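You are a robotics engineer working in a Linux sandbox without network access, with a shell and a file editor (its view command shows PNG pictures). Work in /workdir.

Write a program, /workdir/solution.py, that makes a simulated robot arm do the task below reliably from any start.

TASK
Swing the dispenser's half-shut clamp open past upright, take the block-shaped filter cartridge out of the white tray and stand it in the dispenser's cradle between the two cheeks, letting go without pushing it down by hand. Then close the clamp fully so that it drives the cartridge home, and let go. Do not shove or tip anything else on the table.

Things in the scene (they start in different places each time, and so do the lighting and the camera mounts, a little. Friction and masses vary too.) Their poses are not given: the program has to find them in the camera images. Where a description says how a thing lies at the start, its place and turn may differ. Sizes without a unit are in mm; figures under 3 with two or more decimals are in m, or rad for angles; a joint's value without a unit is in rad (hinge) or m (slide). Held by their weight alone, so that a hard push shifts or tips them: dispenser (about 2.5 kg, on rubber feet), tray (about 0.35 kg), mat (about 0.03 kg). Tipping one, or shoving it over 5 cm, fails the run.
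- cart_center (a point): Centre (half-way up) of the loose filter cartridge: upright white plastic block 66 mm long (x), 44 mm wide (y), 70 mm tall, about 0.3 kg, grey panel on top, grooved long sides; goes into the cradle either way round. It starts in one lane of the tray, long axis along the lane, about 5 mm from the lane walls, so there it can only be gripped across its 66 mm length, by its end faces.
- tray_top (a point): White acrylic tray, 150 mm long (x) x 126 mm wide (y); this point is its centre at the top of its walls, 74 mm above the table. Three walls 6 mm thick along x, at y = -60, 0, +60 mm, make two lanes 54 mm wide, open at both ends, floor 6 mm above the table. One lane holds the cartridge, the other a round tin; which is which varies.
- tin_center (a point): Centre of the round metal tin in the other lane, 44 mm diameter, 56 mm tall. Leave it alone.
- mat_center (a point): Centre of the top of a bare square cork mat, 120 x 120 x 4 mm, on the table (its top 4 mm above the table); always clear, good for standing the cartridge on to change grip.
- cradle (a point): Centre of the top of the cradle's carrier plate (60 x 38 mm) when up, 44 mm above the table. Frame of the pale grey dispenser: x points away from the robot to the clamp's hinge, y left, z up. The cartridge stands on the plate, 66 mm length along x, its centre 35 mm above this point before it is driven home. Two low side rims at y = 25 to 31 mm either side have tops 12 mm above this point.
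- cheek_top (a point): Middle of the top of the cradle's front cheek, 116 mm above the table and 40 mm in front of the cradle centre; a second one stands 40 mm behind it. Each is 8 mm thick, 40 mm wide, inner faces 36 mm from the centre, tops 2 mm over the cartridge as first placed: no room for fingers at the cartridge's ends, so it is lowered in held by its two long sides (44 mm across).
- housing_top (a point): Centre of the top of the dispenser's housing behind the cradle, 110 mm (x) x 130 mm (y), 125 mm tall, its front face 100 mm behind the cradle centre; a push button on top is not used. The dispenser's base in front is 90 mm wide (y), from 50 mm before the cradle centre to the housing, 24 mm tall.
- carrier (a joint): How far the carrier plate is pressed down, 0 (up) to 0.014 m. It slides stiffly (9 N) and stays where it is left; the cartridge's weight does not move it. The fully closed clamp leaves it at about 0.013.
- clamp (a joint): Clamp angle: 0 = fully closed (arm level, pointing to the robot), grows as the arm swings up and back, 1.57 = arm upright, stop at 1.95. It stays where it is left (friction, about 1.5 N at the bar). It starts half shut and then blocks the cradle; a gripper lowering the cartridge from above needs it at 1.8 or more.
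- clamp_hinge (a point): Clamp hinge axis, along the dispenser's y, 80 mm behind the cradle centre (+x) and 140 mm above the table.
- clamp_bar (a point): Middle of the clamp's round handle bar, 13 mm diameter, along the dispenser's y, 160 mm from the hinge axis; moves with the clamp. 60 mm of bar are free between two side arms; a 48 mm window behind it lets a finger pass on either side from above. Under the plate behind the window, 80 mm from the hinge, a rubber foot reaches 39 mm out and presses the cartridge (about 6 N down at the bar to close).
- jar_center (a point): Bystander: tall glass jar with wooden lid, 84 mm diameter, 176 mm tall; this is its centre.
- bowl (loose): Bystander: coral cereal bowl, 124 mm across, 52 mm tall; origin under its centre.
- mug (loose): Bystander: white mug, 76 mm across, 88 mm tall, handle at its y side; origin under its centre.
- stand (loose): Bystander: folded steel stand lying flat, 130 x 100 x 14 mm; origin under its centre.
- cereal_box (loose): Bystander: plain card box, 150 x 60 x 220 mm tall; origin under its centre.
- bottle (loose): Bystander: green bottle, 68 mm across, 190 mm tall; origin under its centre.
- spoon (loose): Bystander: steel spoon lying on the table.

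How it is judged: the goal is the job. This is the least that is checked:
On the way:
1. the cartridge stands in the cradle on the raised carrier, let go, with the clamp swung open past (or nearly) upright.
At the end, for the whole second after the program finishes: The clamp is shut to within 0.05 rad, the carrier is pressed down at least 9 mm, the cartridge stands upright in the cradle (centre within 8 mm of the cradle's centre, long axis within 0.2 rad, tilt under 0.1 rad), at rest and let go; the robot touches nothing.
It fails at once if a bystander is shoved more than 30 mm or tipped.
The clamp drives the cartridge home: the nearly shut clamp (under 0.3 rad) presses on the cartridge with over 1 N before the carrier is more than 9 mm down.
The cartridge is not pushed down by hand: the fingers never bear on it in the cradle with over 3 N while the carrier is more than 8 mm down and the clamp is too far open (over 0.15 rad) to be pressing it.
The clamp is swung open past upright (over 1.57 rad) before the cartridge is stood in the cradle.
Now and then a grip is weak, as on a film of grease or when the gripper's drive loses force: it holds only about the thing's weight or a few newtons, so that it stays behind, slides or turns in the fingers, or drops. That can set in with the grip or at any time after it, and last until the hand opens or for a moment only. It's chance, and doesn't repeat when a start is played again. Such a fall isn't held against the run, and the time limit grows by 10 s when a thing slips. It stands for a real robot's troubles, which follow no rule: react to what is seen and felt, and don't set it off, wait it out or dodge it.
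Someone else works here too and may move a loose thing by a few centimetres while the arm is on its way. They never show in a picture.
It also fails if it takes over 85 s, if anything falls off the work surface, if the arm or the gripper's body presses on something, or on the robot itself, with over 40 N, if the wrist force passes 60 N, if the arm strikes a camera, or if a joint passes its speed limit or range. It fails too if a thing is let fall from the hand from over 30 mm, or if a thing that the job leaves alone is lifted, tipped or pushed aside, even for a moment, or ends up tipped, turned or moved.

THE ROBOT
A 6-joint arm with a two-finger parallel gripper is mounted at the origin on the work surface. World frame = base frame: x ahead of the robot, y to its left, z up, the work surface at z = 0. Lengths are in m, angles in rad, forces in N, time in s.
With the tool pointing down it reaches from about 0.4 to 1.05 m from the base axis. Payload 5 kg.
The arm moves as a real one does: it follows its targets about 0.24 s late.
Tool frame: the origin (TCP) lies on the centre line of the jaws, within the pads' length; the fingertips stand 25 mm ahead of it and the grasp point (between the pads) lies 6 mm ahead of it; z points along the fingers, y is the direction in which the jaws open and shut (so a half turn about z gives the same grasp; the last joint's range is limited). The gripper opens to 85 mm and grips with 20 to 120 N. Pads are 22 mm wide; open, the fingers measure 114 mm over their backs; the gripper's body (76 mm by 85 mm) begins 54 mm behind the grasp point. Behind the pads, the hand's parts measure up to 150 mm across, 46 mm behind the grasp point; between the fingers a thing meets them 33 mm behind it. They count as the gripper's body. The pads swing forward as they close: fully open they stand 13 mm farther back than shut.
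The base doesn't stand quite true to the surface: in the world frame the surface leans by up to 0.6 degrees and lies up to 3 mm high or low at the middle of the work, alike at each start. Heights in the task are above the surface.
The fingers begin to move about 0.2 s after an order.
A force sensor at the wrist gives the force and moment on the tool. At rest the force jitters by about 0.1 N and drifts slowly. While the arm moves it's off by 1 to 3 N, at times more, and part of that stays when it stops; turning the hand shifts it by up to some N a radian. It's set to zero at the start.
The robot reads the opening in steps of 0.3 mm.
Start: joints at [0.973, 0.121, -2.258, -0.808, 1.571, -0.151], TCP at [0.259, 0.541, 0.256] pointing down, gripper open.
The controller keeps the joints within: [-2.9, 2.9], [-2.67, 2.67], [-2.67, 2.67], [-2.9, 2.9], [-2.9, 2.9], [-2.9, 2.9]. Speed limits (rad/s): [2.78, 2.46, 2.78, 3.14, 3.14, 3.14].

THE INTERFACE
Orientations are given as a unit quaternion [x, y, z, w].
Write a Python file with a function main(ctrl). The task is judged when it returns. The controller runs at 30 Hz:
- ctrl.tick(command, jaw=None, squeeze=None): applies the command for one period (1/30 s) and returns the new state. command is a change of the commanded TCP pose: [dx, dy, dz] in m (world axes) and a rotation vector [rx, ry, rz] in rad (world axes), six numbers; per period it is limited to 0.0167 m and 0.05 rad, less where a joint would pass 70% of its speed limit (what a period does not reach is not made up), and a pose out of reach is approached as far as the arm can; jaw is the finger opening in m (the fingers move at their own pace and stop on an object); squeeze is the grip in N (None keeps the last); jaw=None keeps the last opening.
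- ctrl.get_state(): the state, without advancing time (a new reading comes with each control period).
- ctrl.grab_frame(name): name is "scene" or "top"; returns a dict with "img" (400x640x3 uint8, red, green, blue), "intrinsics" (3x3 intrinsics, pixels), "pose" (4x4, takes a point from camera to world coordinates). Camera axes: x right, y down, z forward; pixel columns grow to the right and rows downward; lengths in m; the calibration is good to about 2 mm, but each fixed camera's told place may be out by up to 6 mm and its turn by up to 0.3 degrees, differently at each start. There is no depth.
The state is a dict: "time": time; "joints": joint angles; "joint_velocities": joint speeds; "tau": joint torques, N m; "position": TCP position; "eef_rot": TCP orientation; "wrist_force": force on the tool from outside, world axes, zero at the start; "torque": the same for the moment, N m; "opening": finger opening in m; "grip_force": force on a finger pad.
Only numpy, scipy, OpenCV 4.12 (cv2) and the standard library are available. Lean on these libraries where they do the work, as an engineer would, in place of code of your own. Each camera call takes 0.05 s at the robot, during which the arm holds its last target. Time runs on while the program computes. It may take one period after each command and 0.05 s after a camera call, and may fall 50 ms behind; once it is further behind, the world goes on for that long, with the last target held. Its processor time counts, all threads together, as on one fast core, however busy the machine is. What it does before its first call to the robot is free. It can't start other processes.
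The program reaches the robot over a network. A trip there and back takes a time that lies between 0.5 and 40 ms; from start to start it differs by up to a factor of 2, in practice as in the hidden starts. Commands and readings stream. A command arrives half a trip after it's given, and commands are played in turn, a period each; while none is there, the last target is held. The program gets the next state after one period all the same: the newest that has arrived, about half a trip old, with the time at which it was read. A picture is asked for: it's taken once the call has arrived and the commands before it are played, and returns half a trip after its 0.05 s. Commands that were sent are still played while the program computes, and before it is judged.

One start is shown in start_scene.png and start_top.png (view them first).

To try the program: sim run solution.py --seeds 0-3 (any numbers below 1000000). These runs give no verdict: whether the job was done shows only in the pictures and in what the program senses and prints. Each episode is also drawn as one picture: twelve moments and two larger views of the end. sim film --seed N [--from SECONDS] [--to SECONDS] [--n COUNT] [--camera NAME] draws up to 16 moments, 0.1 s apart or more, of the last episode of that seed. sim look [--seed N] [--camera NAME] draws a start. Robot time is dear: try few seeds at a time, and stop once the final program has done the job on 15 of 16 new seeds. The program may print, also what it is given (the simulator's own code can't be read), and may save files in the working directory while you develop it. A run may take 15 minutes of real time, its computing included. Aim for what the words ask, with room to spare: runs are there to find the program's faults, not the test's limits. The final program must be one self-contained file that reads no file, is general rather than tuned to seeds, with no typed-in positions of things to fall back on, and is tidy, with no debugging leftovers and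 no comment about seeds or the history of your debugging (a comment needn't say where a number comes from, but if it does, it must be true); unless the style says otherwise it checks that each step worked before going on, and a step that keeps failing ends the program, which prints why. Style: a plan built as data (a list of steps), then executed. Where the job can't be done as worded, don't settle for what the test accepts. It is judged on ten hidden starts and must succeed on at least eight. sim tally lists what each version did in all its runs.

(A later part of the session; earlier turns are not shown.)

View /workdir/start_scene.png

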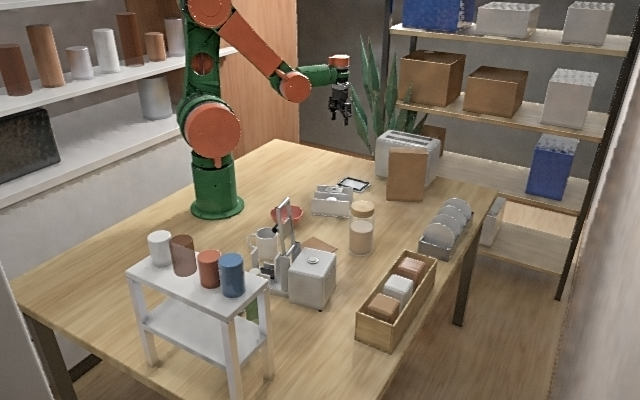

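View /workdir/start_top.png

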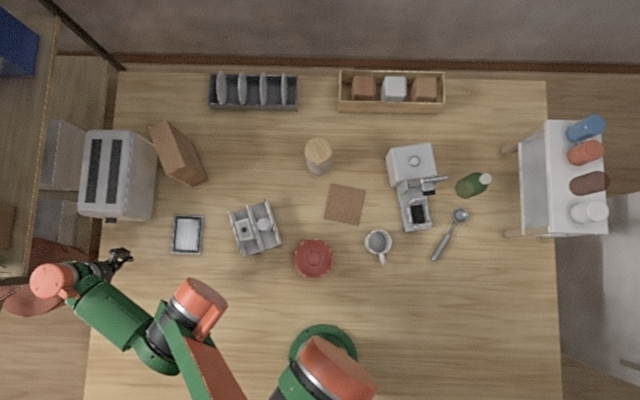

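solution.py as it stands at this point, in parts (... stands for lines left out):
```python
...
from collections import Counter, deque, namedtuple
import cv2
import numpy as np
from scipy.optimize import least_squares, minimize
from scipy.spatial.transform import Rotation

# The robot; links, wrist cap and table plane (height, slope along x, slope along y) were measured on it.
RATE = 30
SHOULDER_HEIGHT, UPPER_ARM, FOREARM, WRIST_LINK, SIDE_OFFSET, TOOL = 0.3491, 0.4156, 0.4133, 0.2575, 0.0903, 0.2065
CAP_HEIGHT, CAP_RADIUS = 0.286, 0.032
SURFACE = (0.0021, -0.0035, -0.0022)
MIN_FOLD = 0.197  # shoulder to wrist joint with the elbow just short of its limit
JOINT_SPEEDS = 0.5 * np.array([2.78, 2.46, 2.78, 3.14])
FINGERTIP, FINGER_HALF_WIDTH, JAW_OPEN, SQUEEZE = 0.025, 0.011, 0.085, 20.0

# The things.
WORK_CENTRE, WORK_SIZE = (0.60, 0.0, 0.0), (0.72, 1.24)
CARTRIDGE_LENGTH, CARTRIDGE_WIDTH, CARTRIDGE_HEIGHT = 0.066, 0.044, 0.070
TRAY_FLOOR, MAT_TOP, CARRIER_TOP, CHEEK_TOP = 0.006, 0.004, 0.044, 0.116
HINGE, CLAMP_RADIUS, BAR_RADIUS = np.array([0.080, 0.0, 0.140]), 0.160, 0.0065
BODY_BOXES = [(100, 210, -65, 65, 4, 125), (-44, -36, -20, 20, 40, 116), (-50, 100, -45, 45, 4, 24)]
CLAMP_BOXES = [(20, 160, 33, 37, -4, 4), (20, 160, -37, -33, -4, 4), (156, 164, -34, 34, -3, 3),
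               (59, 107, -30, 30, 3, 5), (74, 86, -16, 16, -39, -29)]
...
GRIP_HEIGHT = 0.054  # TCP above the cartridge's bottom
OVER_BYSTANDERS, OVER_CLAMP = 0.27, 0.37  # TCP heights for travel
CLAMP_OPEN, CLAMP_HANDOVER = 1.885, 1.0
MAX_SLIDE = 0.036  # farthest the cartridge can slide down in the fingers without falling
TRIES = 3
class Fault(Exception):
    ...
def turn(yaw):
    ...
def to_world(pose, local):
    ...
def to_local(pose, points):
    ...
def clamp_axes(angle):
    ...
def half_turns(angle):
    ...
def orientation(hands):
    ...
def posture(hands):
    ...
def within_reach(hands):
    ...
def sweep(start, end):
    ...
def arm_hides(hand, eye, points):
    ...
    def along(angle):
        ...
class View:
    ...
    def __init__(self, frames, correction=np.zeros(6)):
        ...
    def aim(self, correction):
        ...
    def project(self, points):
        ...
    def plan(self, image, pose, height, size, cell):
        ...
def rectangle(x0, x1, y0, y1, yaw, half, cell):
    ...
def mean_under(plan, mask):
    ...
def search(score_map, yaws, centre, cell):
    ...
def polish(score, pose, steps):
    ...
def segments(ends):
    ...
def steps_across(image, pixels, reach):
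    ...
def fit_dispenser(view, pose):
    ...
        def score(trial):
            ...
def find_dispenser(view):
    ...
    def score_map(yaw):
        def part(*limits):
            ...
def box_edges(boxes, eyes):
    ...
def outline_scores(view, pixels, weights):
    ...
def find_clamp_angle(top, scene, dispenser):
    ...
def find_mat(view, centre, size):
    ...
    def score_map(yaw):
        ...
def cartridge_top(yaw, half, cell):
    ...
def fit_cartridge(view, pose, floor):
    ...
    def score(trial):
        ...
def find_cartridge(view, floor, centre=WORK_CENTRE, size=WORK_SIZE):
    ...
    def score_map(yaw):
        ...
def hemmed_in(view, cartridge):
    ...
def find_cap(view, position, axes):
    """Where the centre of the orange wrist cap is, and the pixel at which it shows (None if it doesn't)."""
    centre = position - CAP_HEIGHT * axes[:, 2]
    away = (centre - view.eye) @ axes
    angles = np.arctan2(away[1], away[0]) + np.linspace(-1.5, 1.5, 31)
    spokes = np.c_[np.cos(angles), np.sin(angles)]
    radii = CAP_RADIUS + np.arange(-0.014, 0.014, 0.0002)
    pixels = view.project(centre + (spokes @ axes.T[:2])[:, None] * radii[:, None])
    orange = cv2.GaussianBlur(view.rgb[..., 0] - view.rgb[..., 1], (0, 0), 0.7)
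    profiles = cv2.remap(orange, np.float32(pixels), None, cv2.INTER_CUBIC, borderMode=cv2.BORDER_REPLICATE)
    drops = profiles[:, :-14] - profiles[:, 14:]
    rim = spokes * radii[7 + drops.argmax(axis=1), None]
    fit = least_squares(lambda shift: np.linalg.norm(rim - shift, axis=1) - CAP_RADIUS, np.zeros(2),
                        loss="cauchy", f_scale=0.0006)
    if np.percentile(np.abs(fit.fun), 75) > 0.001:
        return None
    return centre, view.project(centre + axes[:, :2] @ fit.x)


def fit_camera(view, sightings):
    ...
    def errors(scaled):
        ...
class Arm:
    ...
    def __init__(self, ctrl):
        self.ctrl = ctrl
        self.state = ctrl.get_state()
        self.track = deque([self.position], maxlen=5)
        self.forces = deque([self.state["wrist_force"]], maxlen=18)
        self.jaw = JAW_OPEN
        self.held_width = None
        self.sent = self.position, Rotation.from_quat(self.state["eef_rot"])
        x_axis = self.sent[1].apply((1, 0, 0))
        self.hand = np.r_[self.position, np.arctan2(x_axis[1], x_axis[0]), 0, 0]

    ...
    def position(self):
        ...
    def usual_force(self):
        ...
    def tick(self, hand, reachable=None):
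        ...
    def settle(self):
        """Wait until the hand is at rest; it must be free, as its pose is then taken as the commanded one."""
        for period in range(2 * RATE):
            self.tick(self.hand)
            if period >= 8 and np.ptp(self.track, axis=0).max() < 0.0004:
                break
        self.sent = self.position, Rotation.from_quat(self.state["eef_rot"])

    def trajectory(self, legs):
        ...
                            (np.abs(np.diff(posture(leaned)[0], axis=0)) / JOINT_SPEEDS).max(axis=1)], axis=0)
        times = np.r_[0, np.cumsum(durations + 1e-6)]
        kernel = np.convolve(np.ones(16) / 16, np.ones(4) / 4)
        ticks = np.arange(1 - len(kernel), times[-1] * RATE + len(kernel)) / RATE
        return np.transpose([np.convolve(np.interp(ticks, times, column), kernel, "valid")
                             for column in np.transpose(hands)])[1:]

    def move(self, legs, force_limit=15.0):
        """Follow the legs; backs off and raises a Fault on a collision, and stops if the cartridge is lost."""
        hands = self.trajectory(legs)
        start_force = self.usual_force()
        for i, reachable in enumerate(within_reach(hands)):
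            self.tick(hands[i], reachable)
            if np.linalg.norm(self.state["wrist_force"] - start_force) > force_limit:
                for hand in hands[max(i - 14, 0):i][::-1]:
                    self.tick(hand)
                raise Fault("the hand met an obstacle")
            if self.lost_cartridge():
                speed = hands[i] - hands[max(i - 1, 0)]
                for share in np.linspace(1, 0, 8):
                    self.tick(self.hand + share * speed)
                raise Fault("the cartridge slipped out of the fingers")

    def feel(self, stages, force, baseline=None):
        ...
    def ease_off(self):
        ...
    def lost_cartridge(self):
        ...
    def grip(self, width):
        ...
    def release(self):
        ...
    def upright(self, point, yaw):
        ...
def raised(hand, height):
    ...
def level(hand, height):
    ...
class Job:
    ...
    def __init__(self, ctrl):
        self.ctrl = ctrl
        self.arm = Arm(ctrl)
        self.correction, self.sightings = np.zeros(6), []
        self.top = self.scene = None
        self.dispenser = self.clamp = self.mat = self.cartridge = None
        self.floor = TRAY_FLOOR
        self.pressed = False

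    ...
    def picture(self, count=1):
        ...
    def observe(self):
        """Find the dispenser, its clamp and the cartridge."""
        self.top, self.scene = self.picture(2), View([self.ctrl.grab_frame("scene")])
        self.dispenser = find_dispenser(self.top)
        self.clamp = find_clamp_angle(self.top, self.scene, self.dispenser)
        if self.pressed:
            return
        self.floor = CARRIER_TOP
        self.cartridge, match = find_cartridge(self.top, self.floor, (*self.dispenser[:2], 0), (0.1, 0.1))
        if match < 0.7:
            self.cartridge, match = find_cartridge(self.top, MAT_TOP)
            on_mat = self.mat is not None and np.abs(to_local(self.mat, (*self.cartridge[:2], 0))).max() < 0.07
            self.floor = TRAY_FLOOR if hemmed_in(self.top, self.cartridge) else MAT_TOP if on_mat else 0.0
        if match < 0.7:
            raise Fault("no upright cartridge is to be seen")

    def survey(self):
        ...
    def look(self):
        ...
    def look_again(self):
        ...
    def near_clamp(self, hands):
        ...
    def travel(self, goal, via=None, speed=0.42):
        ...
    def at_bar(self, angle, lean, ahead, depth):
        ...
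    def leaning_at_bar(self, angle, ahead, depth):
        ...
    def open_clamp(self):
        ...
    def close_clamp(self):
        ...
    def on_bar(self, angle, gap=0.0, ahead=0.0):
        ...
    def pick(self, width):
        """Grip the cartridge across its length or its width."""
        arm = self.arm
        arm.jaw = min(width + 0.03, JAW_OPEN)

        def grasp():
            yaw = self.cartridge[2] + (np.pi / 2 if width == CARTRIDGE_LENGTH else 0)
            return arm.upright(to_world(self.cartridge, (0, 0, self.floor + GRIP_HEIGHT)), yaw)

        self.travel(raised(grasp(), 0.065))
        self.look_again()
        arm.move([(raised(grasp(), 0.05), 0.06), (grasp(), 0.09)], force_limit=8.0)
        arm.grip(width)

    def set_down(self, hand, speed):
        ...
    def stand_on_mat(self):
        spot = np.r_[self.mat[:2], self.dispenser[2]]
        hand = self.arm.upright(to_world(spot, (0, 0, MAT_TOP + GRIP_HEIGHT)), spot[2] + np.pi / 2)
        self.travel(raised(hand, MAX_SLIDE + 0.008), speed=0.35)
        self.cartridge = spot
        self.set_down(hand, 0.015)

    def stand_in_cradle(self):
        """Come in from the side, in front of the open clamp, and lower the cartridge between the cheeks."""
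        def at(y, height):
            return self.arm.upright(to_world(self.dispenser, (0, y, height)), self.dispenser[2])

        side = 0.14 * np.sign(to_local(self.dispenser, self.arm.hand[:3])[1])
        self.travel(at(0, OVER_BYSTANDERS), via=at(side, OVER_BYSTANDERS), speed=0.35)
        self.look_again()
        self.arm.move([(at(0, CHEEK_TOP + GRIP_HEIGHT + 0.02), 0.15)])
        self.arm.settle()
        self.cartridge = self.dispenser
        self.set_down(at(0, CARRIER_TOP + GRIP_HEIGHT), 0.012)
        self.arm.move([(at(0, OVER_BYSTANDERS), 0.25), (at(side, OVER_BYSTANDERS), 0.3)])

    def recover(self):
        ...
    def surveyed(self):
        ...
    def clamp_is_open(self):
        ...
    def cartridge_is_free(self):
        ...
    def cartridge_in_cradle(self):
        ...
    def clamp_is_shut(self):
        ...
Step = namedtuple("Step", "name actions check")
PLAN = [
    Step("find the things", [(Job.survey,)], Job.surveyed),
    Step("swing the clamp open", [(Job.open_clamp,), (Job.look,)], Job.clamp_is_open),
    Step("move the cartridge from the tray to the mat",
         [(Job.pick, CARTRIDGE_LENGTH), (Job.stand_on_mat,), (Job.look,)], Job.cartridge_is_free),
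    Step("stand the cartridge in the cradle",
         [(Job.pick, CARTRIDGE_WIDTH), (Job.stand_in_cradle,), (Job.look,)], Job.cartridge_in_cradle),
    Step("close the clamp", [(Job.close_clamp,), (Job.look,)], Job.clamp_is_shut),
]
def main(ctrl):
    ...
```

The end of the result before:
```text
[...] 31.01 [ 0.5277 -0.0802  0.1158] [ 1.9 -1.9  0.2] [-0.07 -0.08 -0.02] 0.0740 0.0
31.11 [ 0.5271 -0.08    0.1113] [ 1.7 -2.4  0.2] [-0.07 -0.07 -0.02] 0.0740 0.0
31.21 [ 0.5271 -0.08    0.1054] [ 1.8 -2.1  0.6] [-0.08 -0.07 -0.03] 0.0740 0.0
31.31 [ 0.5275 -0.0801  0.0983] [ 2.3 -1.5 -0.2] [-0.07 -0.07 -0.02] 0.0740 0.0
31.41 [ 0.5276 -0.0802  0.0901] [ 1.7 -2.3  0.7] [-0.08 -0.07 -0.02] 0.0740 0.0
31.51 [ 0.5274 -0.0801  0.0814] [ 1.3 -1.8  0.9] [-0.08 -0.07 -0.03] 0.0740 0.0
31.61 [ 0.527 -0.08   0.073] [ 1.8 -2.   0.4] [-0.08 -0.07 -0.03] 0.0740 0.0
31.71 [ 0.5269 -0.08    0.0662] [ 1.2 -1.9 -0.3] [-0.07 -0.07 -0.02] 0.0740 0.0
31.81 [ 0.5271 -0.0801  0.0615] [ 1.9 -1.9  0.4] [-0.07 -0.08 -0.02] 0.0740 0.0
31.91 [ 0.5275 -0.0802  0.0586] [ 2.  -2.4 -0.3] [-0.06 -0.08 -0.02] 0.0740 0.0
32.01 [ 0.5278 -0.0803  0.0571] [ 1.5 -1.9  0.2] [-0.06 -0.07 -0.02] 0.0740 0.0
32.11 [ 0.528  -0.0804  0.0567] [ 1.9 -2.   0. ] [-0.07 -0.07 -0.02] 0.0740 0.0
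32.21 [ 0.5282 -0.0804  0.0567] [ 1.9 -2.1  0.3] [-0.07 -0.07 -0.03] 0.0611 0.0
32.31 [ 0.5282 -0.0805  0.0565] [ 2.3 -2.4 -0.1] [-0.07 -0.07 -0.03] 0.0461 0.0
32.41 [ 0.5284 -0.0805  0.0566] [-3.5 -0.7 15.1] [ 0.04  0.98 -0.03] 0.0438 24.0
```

```bash
cd /workdir; cat > pl.py <<'E'
import pickle,sys,glob,numpy as np,cv2
f=glob.glob('data/r*'+sys.argv[1]+'*')[0] if sys.argv[1]!='-' else sorted(glob.glob('data/r*'))[-1]
L,F,E=pickle.load(open(f,'rb'))
t=np.array([l['time'] for l in L]);p=np.array([l['position'] for l in L]);c=np.cumsum([l['cmd'][:3] for l in L],0)+F[0][2]['position']
f=np.array([l['wrist_force'] for l in L])
a,b=float(sys.argv[2]),float(sys.argv[3]);W=1900;im=np.full((900,W,3),255,np.uint8);X=(t-a)/(b-a)*W
for s in range(int(a),int(b)+1):x=int((s-a)/(b-a)*W);cv2.line(im,(x,0),(x,900),(225,225,225));cv2.putText(im,str(s),(x,12),0,.4,(0,0,0))
for k in range(-8,9,2):cv2.line(im,(0,200-k*20),(W,200-k*20),(200,200,200) if k else (0,0,0))
for k in range(-10,31,5):cv2.line(im,(0,750-k*10),(W,750-k*10),(200,200,200) if k else (0,0,0))
cd=np.array([np.interp(t-.26,t,c[:,i]) for i in range(3)]).T
for i,col in enumerate(((0,0,255),(0,160,0),(255,0,0))):
    cv2.polylines(im,[np.c_[X,200-np.clip((p-cd)[:,i]*1000,-9,9)*20].astype(np.int32)],False,col)
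    cv2.polylines(im,[np.c_[X,750-f[:,i]*10].astype(np.int32)],False,col)
cv2.polylines(im,[np.c_[X,880-p[:,2]*1100].astype(np.int32)],False,(0,0,0))
cv2.imwrite('a.png',im)
E
python3 pl.py - 0 34
cat > cap2.py <<'E'
import pickle,glob,sys
from solution import *
np.set_printoptions(precision=2,suppress=True,linewidth=200)
S=[]
def rim(view,s,H):
    axes=Rotation.from_quat(s['eef_rot']).as_matrix();centre=s['position']-H*axes[:,2]
    away=(centre-view.eye)@axes;A=np.arctan2(away[1],away[0])+np.linspace(-1.5,1.5,31);sp=np.c_[np.cos(A),np.sin(A)]
    radii=np.arange(.012,.055,.0002);px=view.project(centre+(sp@axes.T[:2])[:,None]*radii[:,None])
    o=cv2.GaussianBlur(view.rgb[...,0]-view.rgb[...,1],(0,0),.7);pr=cv2.remap(o,np.float32(px),None,cv2.INTER_CUBIC);d=pr[:,:-14]-pr[:,14:]
    r=sp*radii[7+d.argmax(1),None]
    f=least_squares(lambda x:np.linalg.norm(r-x[:2],axis=1)-x[2],[0,0,.032],loss='cauchy',f_scale=.0006)
    return centre,axes[:,:2]@f.x[:2],f.x[2],np.percentile(abs(f.fun),75),np.hypot(*away[:2])/away[2]
L,F,E=pickle.load(open(sorted(glob.glob('data/r*'))[-1],'rb'))
for n,f,s,_ in F:
    if n=='top':
        c,o,r,e,sl=rim(View([f]),s,.286);print(round(s['time'],1),c,o*1000,round(r*1000,2),round(e*1000,2),round(sl,2))
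E
python3 cap2.py
```

View /workdir/a.png

```text
0.1 [0.26 0.54 0.54] [ 8.26 -2.52 -0.  ] 33.98 12.73 0.72
0.1 [0.26 0.54 0.54] [ 8.29 -2.12 -0.  ] 33.71 4.29 0.72
4.6 [ 0.43 -0.22  0.63] [3.25 3.39 0.  ] 33.22 0.79 0.34
10.9 [0.45 0.05 0.56] [4.25 0.82 0.02] 32.88 0.51 0.17
11.0 [0.45 0.05 0.56] [3.83 0.78 0.02] 33.14 0.48 0.17
14.3 [0.45 0.25 0.41] [ 4.43 -1.32  0.01] 34.2 0.77 0.32
26.9 [0.55 0.06 0.56] [2.67 0.54 0.  ] 33.05 0.57 0.31
27.0 [0.55 0.06 0.56] [2.94 0.48 0.  ] 32.87 0.64 0.31
30.4 [ 0.53 -0.08  0.41] [2.95 2.04 0.01] 32.99 0.93 0.23
```

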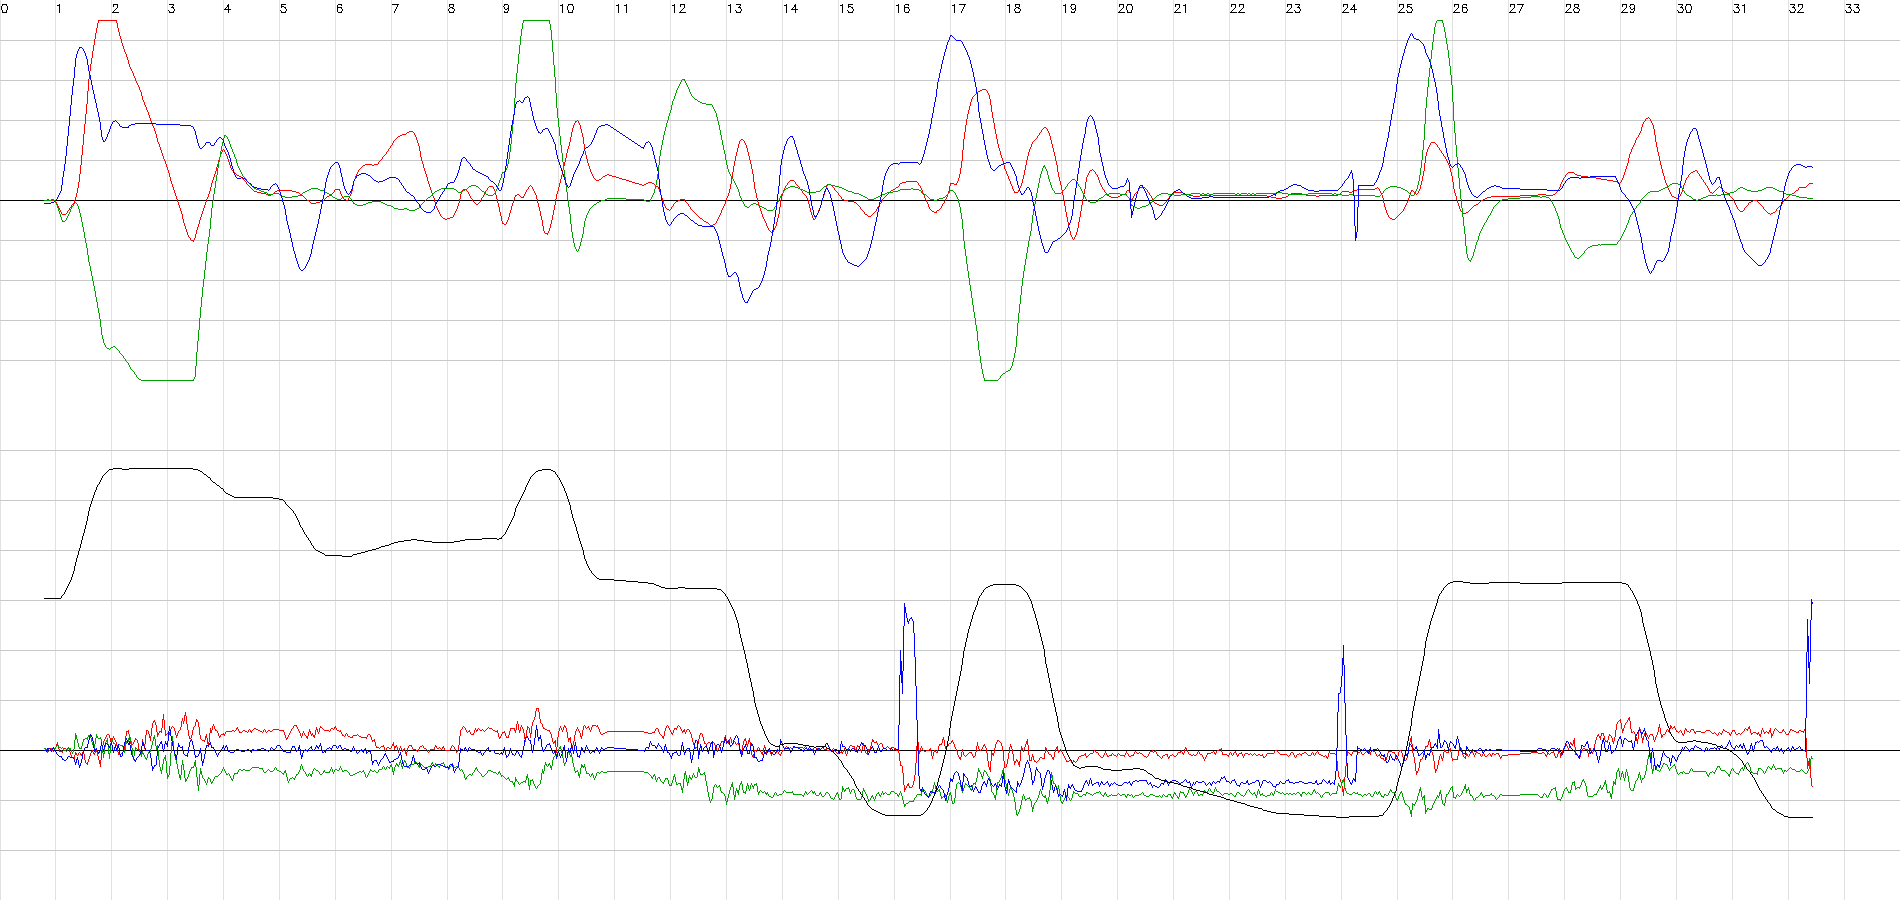

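```bash
cd /workdir; python3 - <<'E'
s=open('solution.py').read()
def rep(a,b):
    global s
    assert s.count(a)==1,(a,s.count(a)); s=s.replace(a,b)
rep("0.286, 0.032","0.286, 0.033")
rep("75) > 0.001:","75) > 0.0013:")
rep('''        """Wait until the hand is at rest; it must be free, as its pose is then taken as the commanded one."""''','''        """Wait until the hand is at rest. If the controller has cut a command short, go on from where it got to."""''')
rep('''        self.sent = self.position, Rotation.from_quat(self.state["eef_rot"])

    def traj''','''        if np.linalg.norm(self.position - self.sent[0]) > 0.007:
            self.sent = self.position, Rotation.from_quat(self.state["eef_rot"])

    def traj''')
rep("force_limit=15.0","force_limit=25.0")
rep("""        arm.grip(width)
""","""        arm.grip(width)
        self.grip_point = to_local(self.cartridge, arm.position) - (0, 0, self.floor)
""")
rep("""        self.floor = TRAY_FLOOR
        self.pressed""","""        self.floor = TRAY_FLOOR  # height of what the cartridge stands on
        self.grip_point = None  # the TCP in the frame of the gripped cartridge
        self.pressed""")
rep("""        hand = self.arm.upright(to_world(spot, (0, 0, MAT_TOP + GRIP_HEIGHT)), spot[2] + np.pi / 2)""",
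"""        hand = self.arm.upright(to_world(spot, (0, 0, MAT_TOP + self.grip_point[2])), spot[2] + np.pi / 2)""")
rep("""            return self.arm.upright(to_world(self.dispenser, (0, y, height)), self.dispenser[2])
""","""            hand = self.arm.upright(to_world(self.dispenser, (0, y, height)), self.dispenser[2])
            hand[:3] += self.grip_point[0] * turn(hand[3])[:, 0]
            return hand
""")
rep("to_local(self.cartridge, arm.position) - (0, 0, self.floor)","(arm.position - to_world(self.cartridge, (0, 0, self.floor))) @ turn(arm.hand[3])")
rep("the TCP in the frame of the gripped cartridge","the TCP from the middle of the gripped cartridge's bottom, in the hand's axes")
rep("CARRIER_TOP + GRIP_HEIGHT","CARRIER_TOP + self.grip_point[2]")
open('solution.py','w').write(s)
E
cat solution.py rec.py > dev.py; sim run dev.py --seeds 0-3
```

```text
seed 0: ran (64.82 s, 2.11 s of it while the program computed)
  peaks (forces smoothed over 0.04 s; joint_speed as a share of its limit): {'wrist_N': 20.35, 'joint_speed': 0.5}
  printed:
    data/r1799223322931_10172.pkl
      0.0 s: find the things
        0.0 disp [ 0.4138 -0.2142 -0.2394] clamp 1.35 cart [0.4523 0.2562 0.0098] 0.006 n 1 [-5.3  0.3  0.6  0.4  2.4  1.6]
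      0.0 s: swing the clamp open
        4.6 disp [ 0.4166 -0.218  -0.2355] clamp 1.35 cart [0.4538 0.2539 0.0123] 0.006 n 2 [-3.8 -2.   4.9 -0.2  2.1  3.9]
        10.9 disp [ 0.4168 -0.2179 -0.2395] clamp 1.87 cart [0.4539 0.2543 0.0103] 0.006 n 3 [-4.  -1.6  5.1 -0.5  1.7  4. ]
     10.9 s: move the cartridge from the tray to the mat
        14.2 disp [ 0.418  -0.2178 -0.2367] clamp 1.87 cart [0.4547 0.2543 0.012 ] 0.006 n 4 [-5.3 -1.9  5.1 -0.1 -0.2  4. ]
        feel [0.2 0.3 7. ] at 23.8
        26.6 disp [ 0.4187 -0.218  -0.2473] clamp 1.90 cart [ 0.522 -0.081  2.89 ] 0.004 n 5 [-5.7 -1.5  5.5 -0.6 -0.9  4.2]
     26.6 s: stand the cartridge in the cradle
        30.1 disp [ 0.4188 -0.2182 -0.2461] clamp 1.90 cart [ 0.5222 -0.0812  2.8927] 0.004 n 6 [-5.9 -1.2  5.7 -1.  -1.2  4.1]
        34.9 disp [ 0.4187 -0.2184 -0.2463] clamp 1.90 cart [ 0.5221 -0.0814  2.8918] 0.004 n 7 [-6.1 -1.   5.9 -1.3 -1.3  3.8]
        feel [0.2 0.2 7.3] at 42.5
        45.7 disp [ 0.4223 -0.2195 -0.2366] clamp 1.85 cart [ 0.4187 -0.2202  2.9099] 0.044 n 8 [-6.2 -0.8  5.9 -1.5 -1.3  3.7]
     45.7 s: close the clamp
        feel [0.3 0.1 2.7] at 59.9
        63.1 disp [ 0.4163 -0.2196 -0.2289] clamp 0.13 cart [ 0.4187 -0.2202  2.9099] 0.044 n 9 [-6.1 -0.1  6.5 -2.3 -1.1  3.8]
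     63.1 s: done
seed 1: stopped at 65.31 s: the force at the wrist passed 60 N (65.31 s, 2.06 s of it while the program computed)
  peaks (forces smoothed over 0.04 s; joint_speed as a share of its limit): {'wrist_N': 61.63, 'joint_speed': 0.51}
  printed:
    data/r1799223322969_10177.pkl
      0.0 s: find the things
        0.0 disp [0.435  0.2252 0.2148] clamp 1.33 cart [ 0.5942 -0.2299  2.9232] 0.006 n 1 [ 1.4 -0.5 -0.4 -0.5 -0.8 -0.5]
      0.0 s: swing the clamp open
        3.5 disp [0.4373 0.2225 0.2167] clamp 1.33 cart [ 0.598  -0.2341  2.9257] 0.006 n 2 [ 3.8 -4.9  5.8 -0.3 -0.6  2.1]
        9.7 disp [0.4377 0.2197 0.2388] clamp 1.89 cart [ 0.599  -0.2387  2.9228] 0.006 n 3 [ 2.4 -4.7 10.1 -2.9 -1.6  0.9]
      9.7 s: move the cartridge from the tray to the mat
        12.8 disp [0.4369 0.2185 0.2389] clamp 1.89 cart [ 0.5973 -0.2403  2.9277] 0.006 n 4 [ 2.5 -3.1 11.6 -5.1 -0.5 -0.6]
        feel [0.2 0.3 7. ] at 22.3
        25.2 disp [0.4371 0.2183 0.2421] clamp 1.90 cart [0.5087 0.0717 0.234 ] 0.004 n 5 [ 2.2 -2.8 11.4 -5.2 -0.7 -0.9]
     25.2 s: stand the cartridge in the cradle
        28.8 disp [0.4375 0.2185 0.2392] clamp 1.90 cart [0.5091 0.0718 0.2341] 0.004 n 6 [ 1.8 -3.  11.3 -5.  -1.3 -0.9]
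        33.4 disp [0.4376 0.2187 0.2384] clamp 1.90 cart [0.5091 0.0719 0.2348] 0.004 n 7 [ 1.9 -3.4 11.1 -4.6 -1.2 -0.9]
        feel [0.2 0.4 7.3] at 41.0
        44.4 disp [0.4371 0.2196 0.2344] clamp 1.90 cart [0.4369 0.2197 0.2378] 0.044 n 8 [ 1.8 -3.  11.  -4.9 -1.3 -1. ]
     44.4 s: close the clamp
        feel [0.4 0.4 3.5] at 58.5
        61.7 disp [0.4454 0.2232 0.2008] clamp 0.01 cart [0.4369 0.2197 0.2378] 0.044 n 9 [ 1.9 -3.3 10.7 -4.6 -1.3 -0.7]
     61.7 s: swing the clamp open
        64.4 disp [0.4458 0.2229 0.2029] clamp 0.01 cart [0.4316 0.2272 0.2369] 0.044 n 10 [ 1.3 -3.6 10.6 -4.2 -2.1 -0.9]
seed 2: ran (47.89 s, 2.03 s of it while the program computed)
  peaks (forces smoothed over 0.04 s; joint_speed as a share of its limit): {'wrist_N': 39.37, 'joint_speed': 0.44}; upsets: ['dispenser was moved 19 mm at 44.8 s']
  printed:
    data/r1799223322919_10175.pkl
      0.0 s: find the things
        0.0 disp [ 0.4234 -0.3081 -0.2042] clamp 0.64 cart [0.5839 0.195  2.509 ] 0.006 n 1 [-3.8  1.1  1.   1.   2.   1.2]
      0.0 s: swing the clamp open
        4.8 disp [ 0.4231 -0.3131 -0.203 ] clamp 0.64 cart [0.5844 0.1916 2.5105] 0.006 n 2 [-4.  -1.1  6.  -0.   2.   0.1]
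             the hand met an obstacle
        10.2 disp [ 0.4235 -0.3131 -0.2041] clamp 0.72 cart [0.5848 0.1919 2.5131] 0.006 n 3 [-4.1 -0.8  6.  -0.3  1.9  0.3]
     10.2 s: swing the clamp open
        12.9 disp [ 0.4233 -0.313  -0.205 ] clamp 0.72 cart [0.5844 0.1916 2.5104] 0.006 n 4 [-4.3 -0.8  6.  -0.3  1.8 -0. ]
        20.0 disp [ 0.4235 -0.3127 -0.2054] clamp 1.88 cart [0.5847 0.1919 2.5119] 0.006 n 5 [-4.3 -1.1  6.  -0.   1.8 -0.1]
     20.0 s: move the cartridge from the tray to the mat
        23.1 disp [ 0.423  -0.3127 -0.2057] clamp 1.88 cart [0.5839 0.1916 2.5152] 0.006 n 6 [-3.8 -1.1  5.9 -0.1  2.4 -0.1]
        feel [0.3 0.3 7. ] at 32.3
        35.1 disp [ 0.423  -0.3128 -0.206 ] clamp 1.88 cart [ 0.5176 -0.0036  2.9373] 0.004 n 7 [-3.8 -1.2  5.9  0.   2.3 -0.1]
     35.1 s: stand the cartridge in the cradle
        38.7 disp [ 0.4226 -0.3129 -0.206 ] clamp 1.88 cart [ 0.5174 -0.0037  2.9376] 0.004 n 8 [-3.5 -1.1  5.9 -0.1  2.7 -0.1]
        43.7 disp [ 0.4225 -0.3126 -0.2061] clamp 1.88 cart [ 0.5174 -0.0037  2.9377] 0.004 n 9 [-3.5 -1.3  5.8  0.1  2.8 -0.1]
        feel [ 0.1  0.3 81.3] at 46.5
             the cartridge caught on something on its way down
    Stopped: could not stand the cartridge in the cradle: the cartridge caught on something on its way down, and then the hand met an obstacle.
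seed 3: stopped at 95.01 s: out of time (95.01 s, 2.67 s of it while the program computed)
  peaks (forces smoothed over 0.04 s; joint_speed as a share of its limit): {'wrist_N': 19.33, 'joint_speed': 0.5}; upsets: ['dispenser was moved 25 mm at 3.9 s']
  printed:
    data/r1799223322976_10176.pkl
      0.0 s: find the things
        0.0 disp [0.4351 0.3094 0.0516] clamp 0.95 cart [ 0.4158 -0.2814  2.9098] 0.006 n 1 [-1.1  3.2  2.1  2.6  0.7  0.3]
      0.0 s: swing the clamp open
        3.3 disp [0.4349 0.3093 0.0533] clamp 0.95 cart [ 0.4156 -0.2809  2.9098] 0.006 n 1 [-1.1  3.2  2.1  2.6  0.7  0.3]
        10.4 disp [0.424  0.327  0.0612] clamp 1.95 cart [ 0.4164 -0.2863  2.9096] 0.006 n 2 [-0.9  0.4  7.4  1.9  0.7 -0. ]
     10.4 s: move the cartridge from the tray to the mat
        13.7 disp [0.4241 0.3274 0.0615] clamp 1.95 cart [ 0.4166 -0.2854  2.9091] 0.006 n 3 [-0.9  0.   7.   2.5  0.4  0.3]
        feel [0.2 0.3 7. ] at 23.3
        26.1 disp [0.4243 0.3274 0.0604] clamp 1.95 cart [0.5471 0.0286 0.0626] 0.004 n 4 [-1.1 -0.2  6.9  2.7  0.3  0.2]
     26.1 s: stand the cartridge in the cradle
        29.6 disp [0.424  0.3273 0.0597] clamp 1.95 cart [0.547  0.0285 0.0633] 0.004 n 5 [-0.8 -0.2  6.9  2.7  0.6  0.1]
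        34.7 disp [0.4238 0.3273 0.0592] clamp 1.95 cart [0.547  0.0285 0.0633] 0.004 n 5 [-0.8 -0.2  6.9  2.7  0.6  0.1]
        feel [ 0.2  0.3 10.2] at 41.4
        45.1 disp [0.425  0.3335 0.0281] clamp 1.96 cart [0.4241 0.3291 0.058 ] 0.044 n 6 [-1.1 -0.8  6.7  3.2  0.4  0.2]
     45.1 s: close the clamp
        feel [0.4 0.5 3.5] at 59.3
        62.4 disp [0.4264 0.337  0.0044] clamp -0.06 cart [0.4241 0.3291 0.058 ] 0.044 n 7 [-0.8 -0.5  6.8  3.   0.7 -0.3]
     62.4 s: swing the clamp open
        65.2 disp [0.4264 0.3372 0.0029] clamp -0.06 cart [0.4055 0.3238 0.0543] 0.044 n 8 [-0.8 -0.5  6.8  3.   0.6 -0.4]
             the hand met an obstacle
        70.4 disp [ 0.4295  0.3388 -0.0067] clamp -0.03 cart [0.4055 0.3238 0.0543] 0.044 n 9 [-0.6 -0.5  6.7  3.   0.8 -0.6]
     70.4 s: swing the clamp open
        73.1 disp [ 0.4297  0.339  -0.0069] clamp -0.03 cart [0.4001 0.3234 0.0564] 0.044 n 10 [-0.7 -0.5  6.7  3.1  0.7 -0.6]
        81.2 disp [0.4322 0.3327 0.0286] clamp 1.90 cart [0.4001 0.3234 0.0564] 0.044 n 11 [-0.6 -0.4  6.8  3.   0.8 -0.7]
     81.2 s: stand the cartridge in the cradle
        84.0 disp [0.4322 0.3325 0.029 ] clamp 1.90 cart [ 0.3749  0.3343 -0.1572] 0.044 n 12 [-0.6 -0.4  6.8  3.   0.8 -0.7]
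             the jaws shut to 24 mm, not 44 mm
        89.4 disp [0.4352 0.3317 0.0363] clamp 1.88 cart [ 0.3749  0.3343 -0.1572] 0.044 n 13 [-0.5 -0.4  6.8  2.9  1.  -0.8]
     89.4 s: stand the cartridge in the cradle
        92.3 disp [0.4352 0.3317 0.0371] clamp 1.88 cart [ 0.376   0.3313 -0.1789] 0.044 n 13 [-0.5 -0.4  6.8  2.9  1.  -0.8]
             the jaws shut to 30 mm, not 44 mm
seed 0 drawn, picture: /workdir/pics/film_24_0.png
seed 1 drawn, picture: /workdir/pics/film_24_1.png
seed 2 drawn, picture: /workdir/pics/film_24_2.png
seed 3 drawn, picture: /workdir/pics/film_24_3.png
4 run
```

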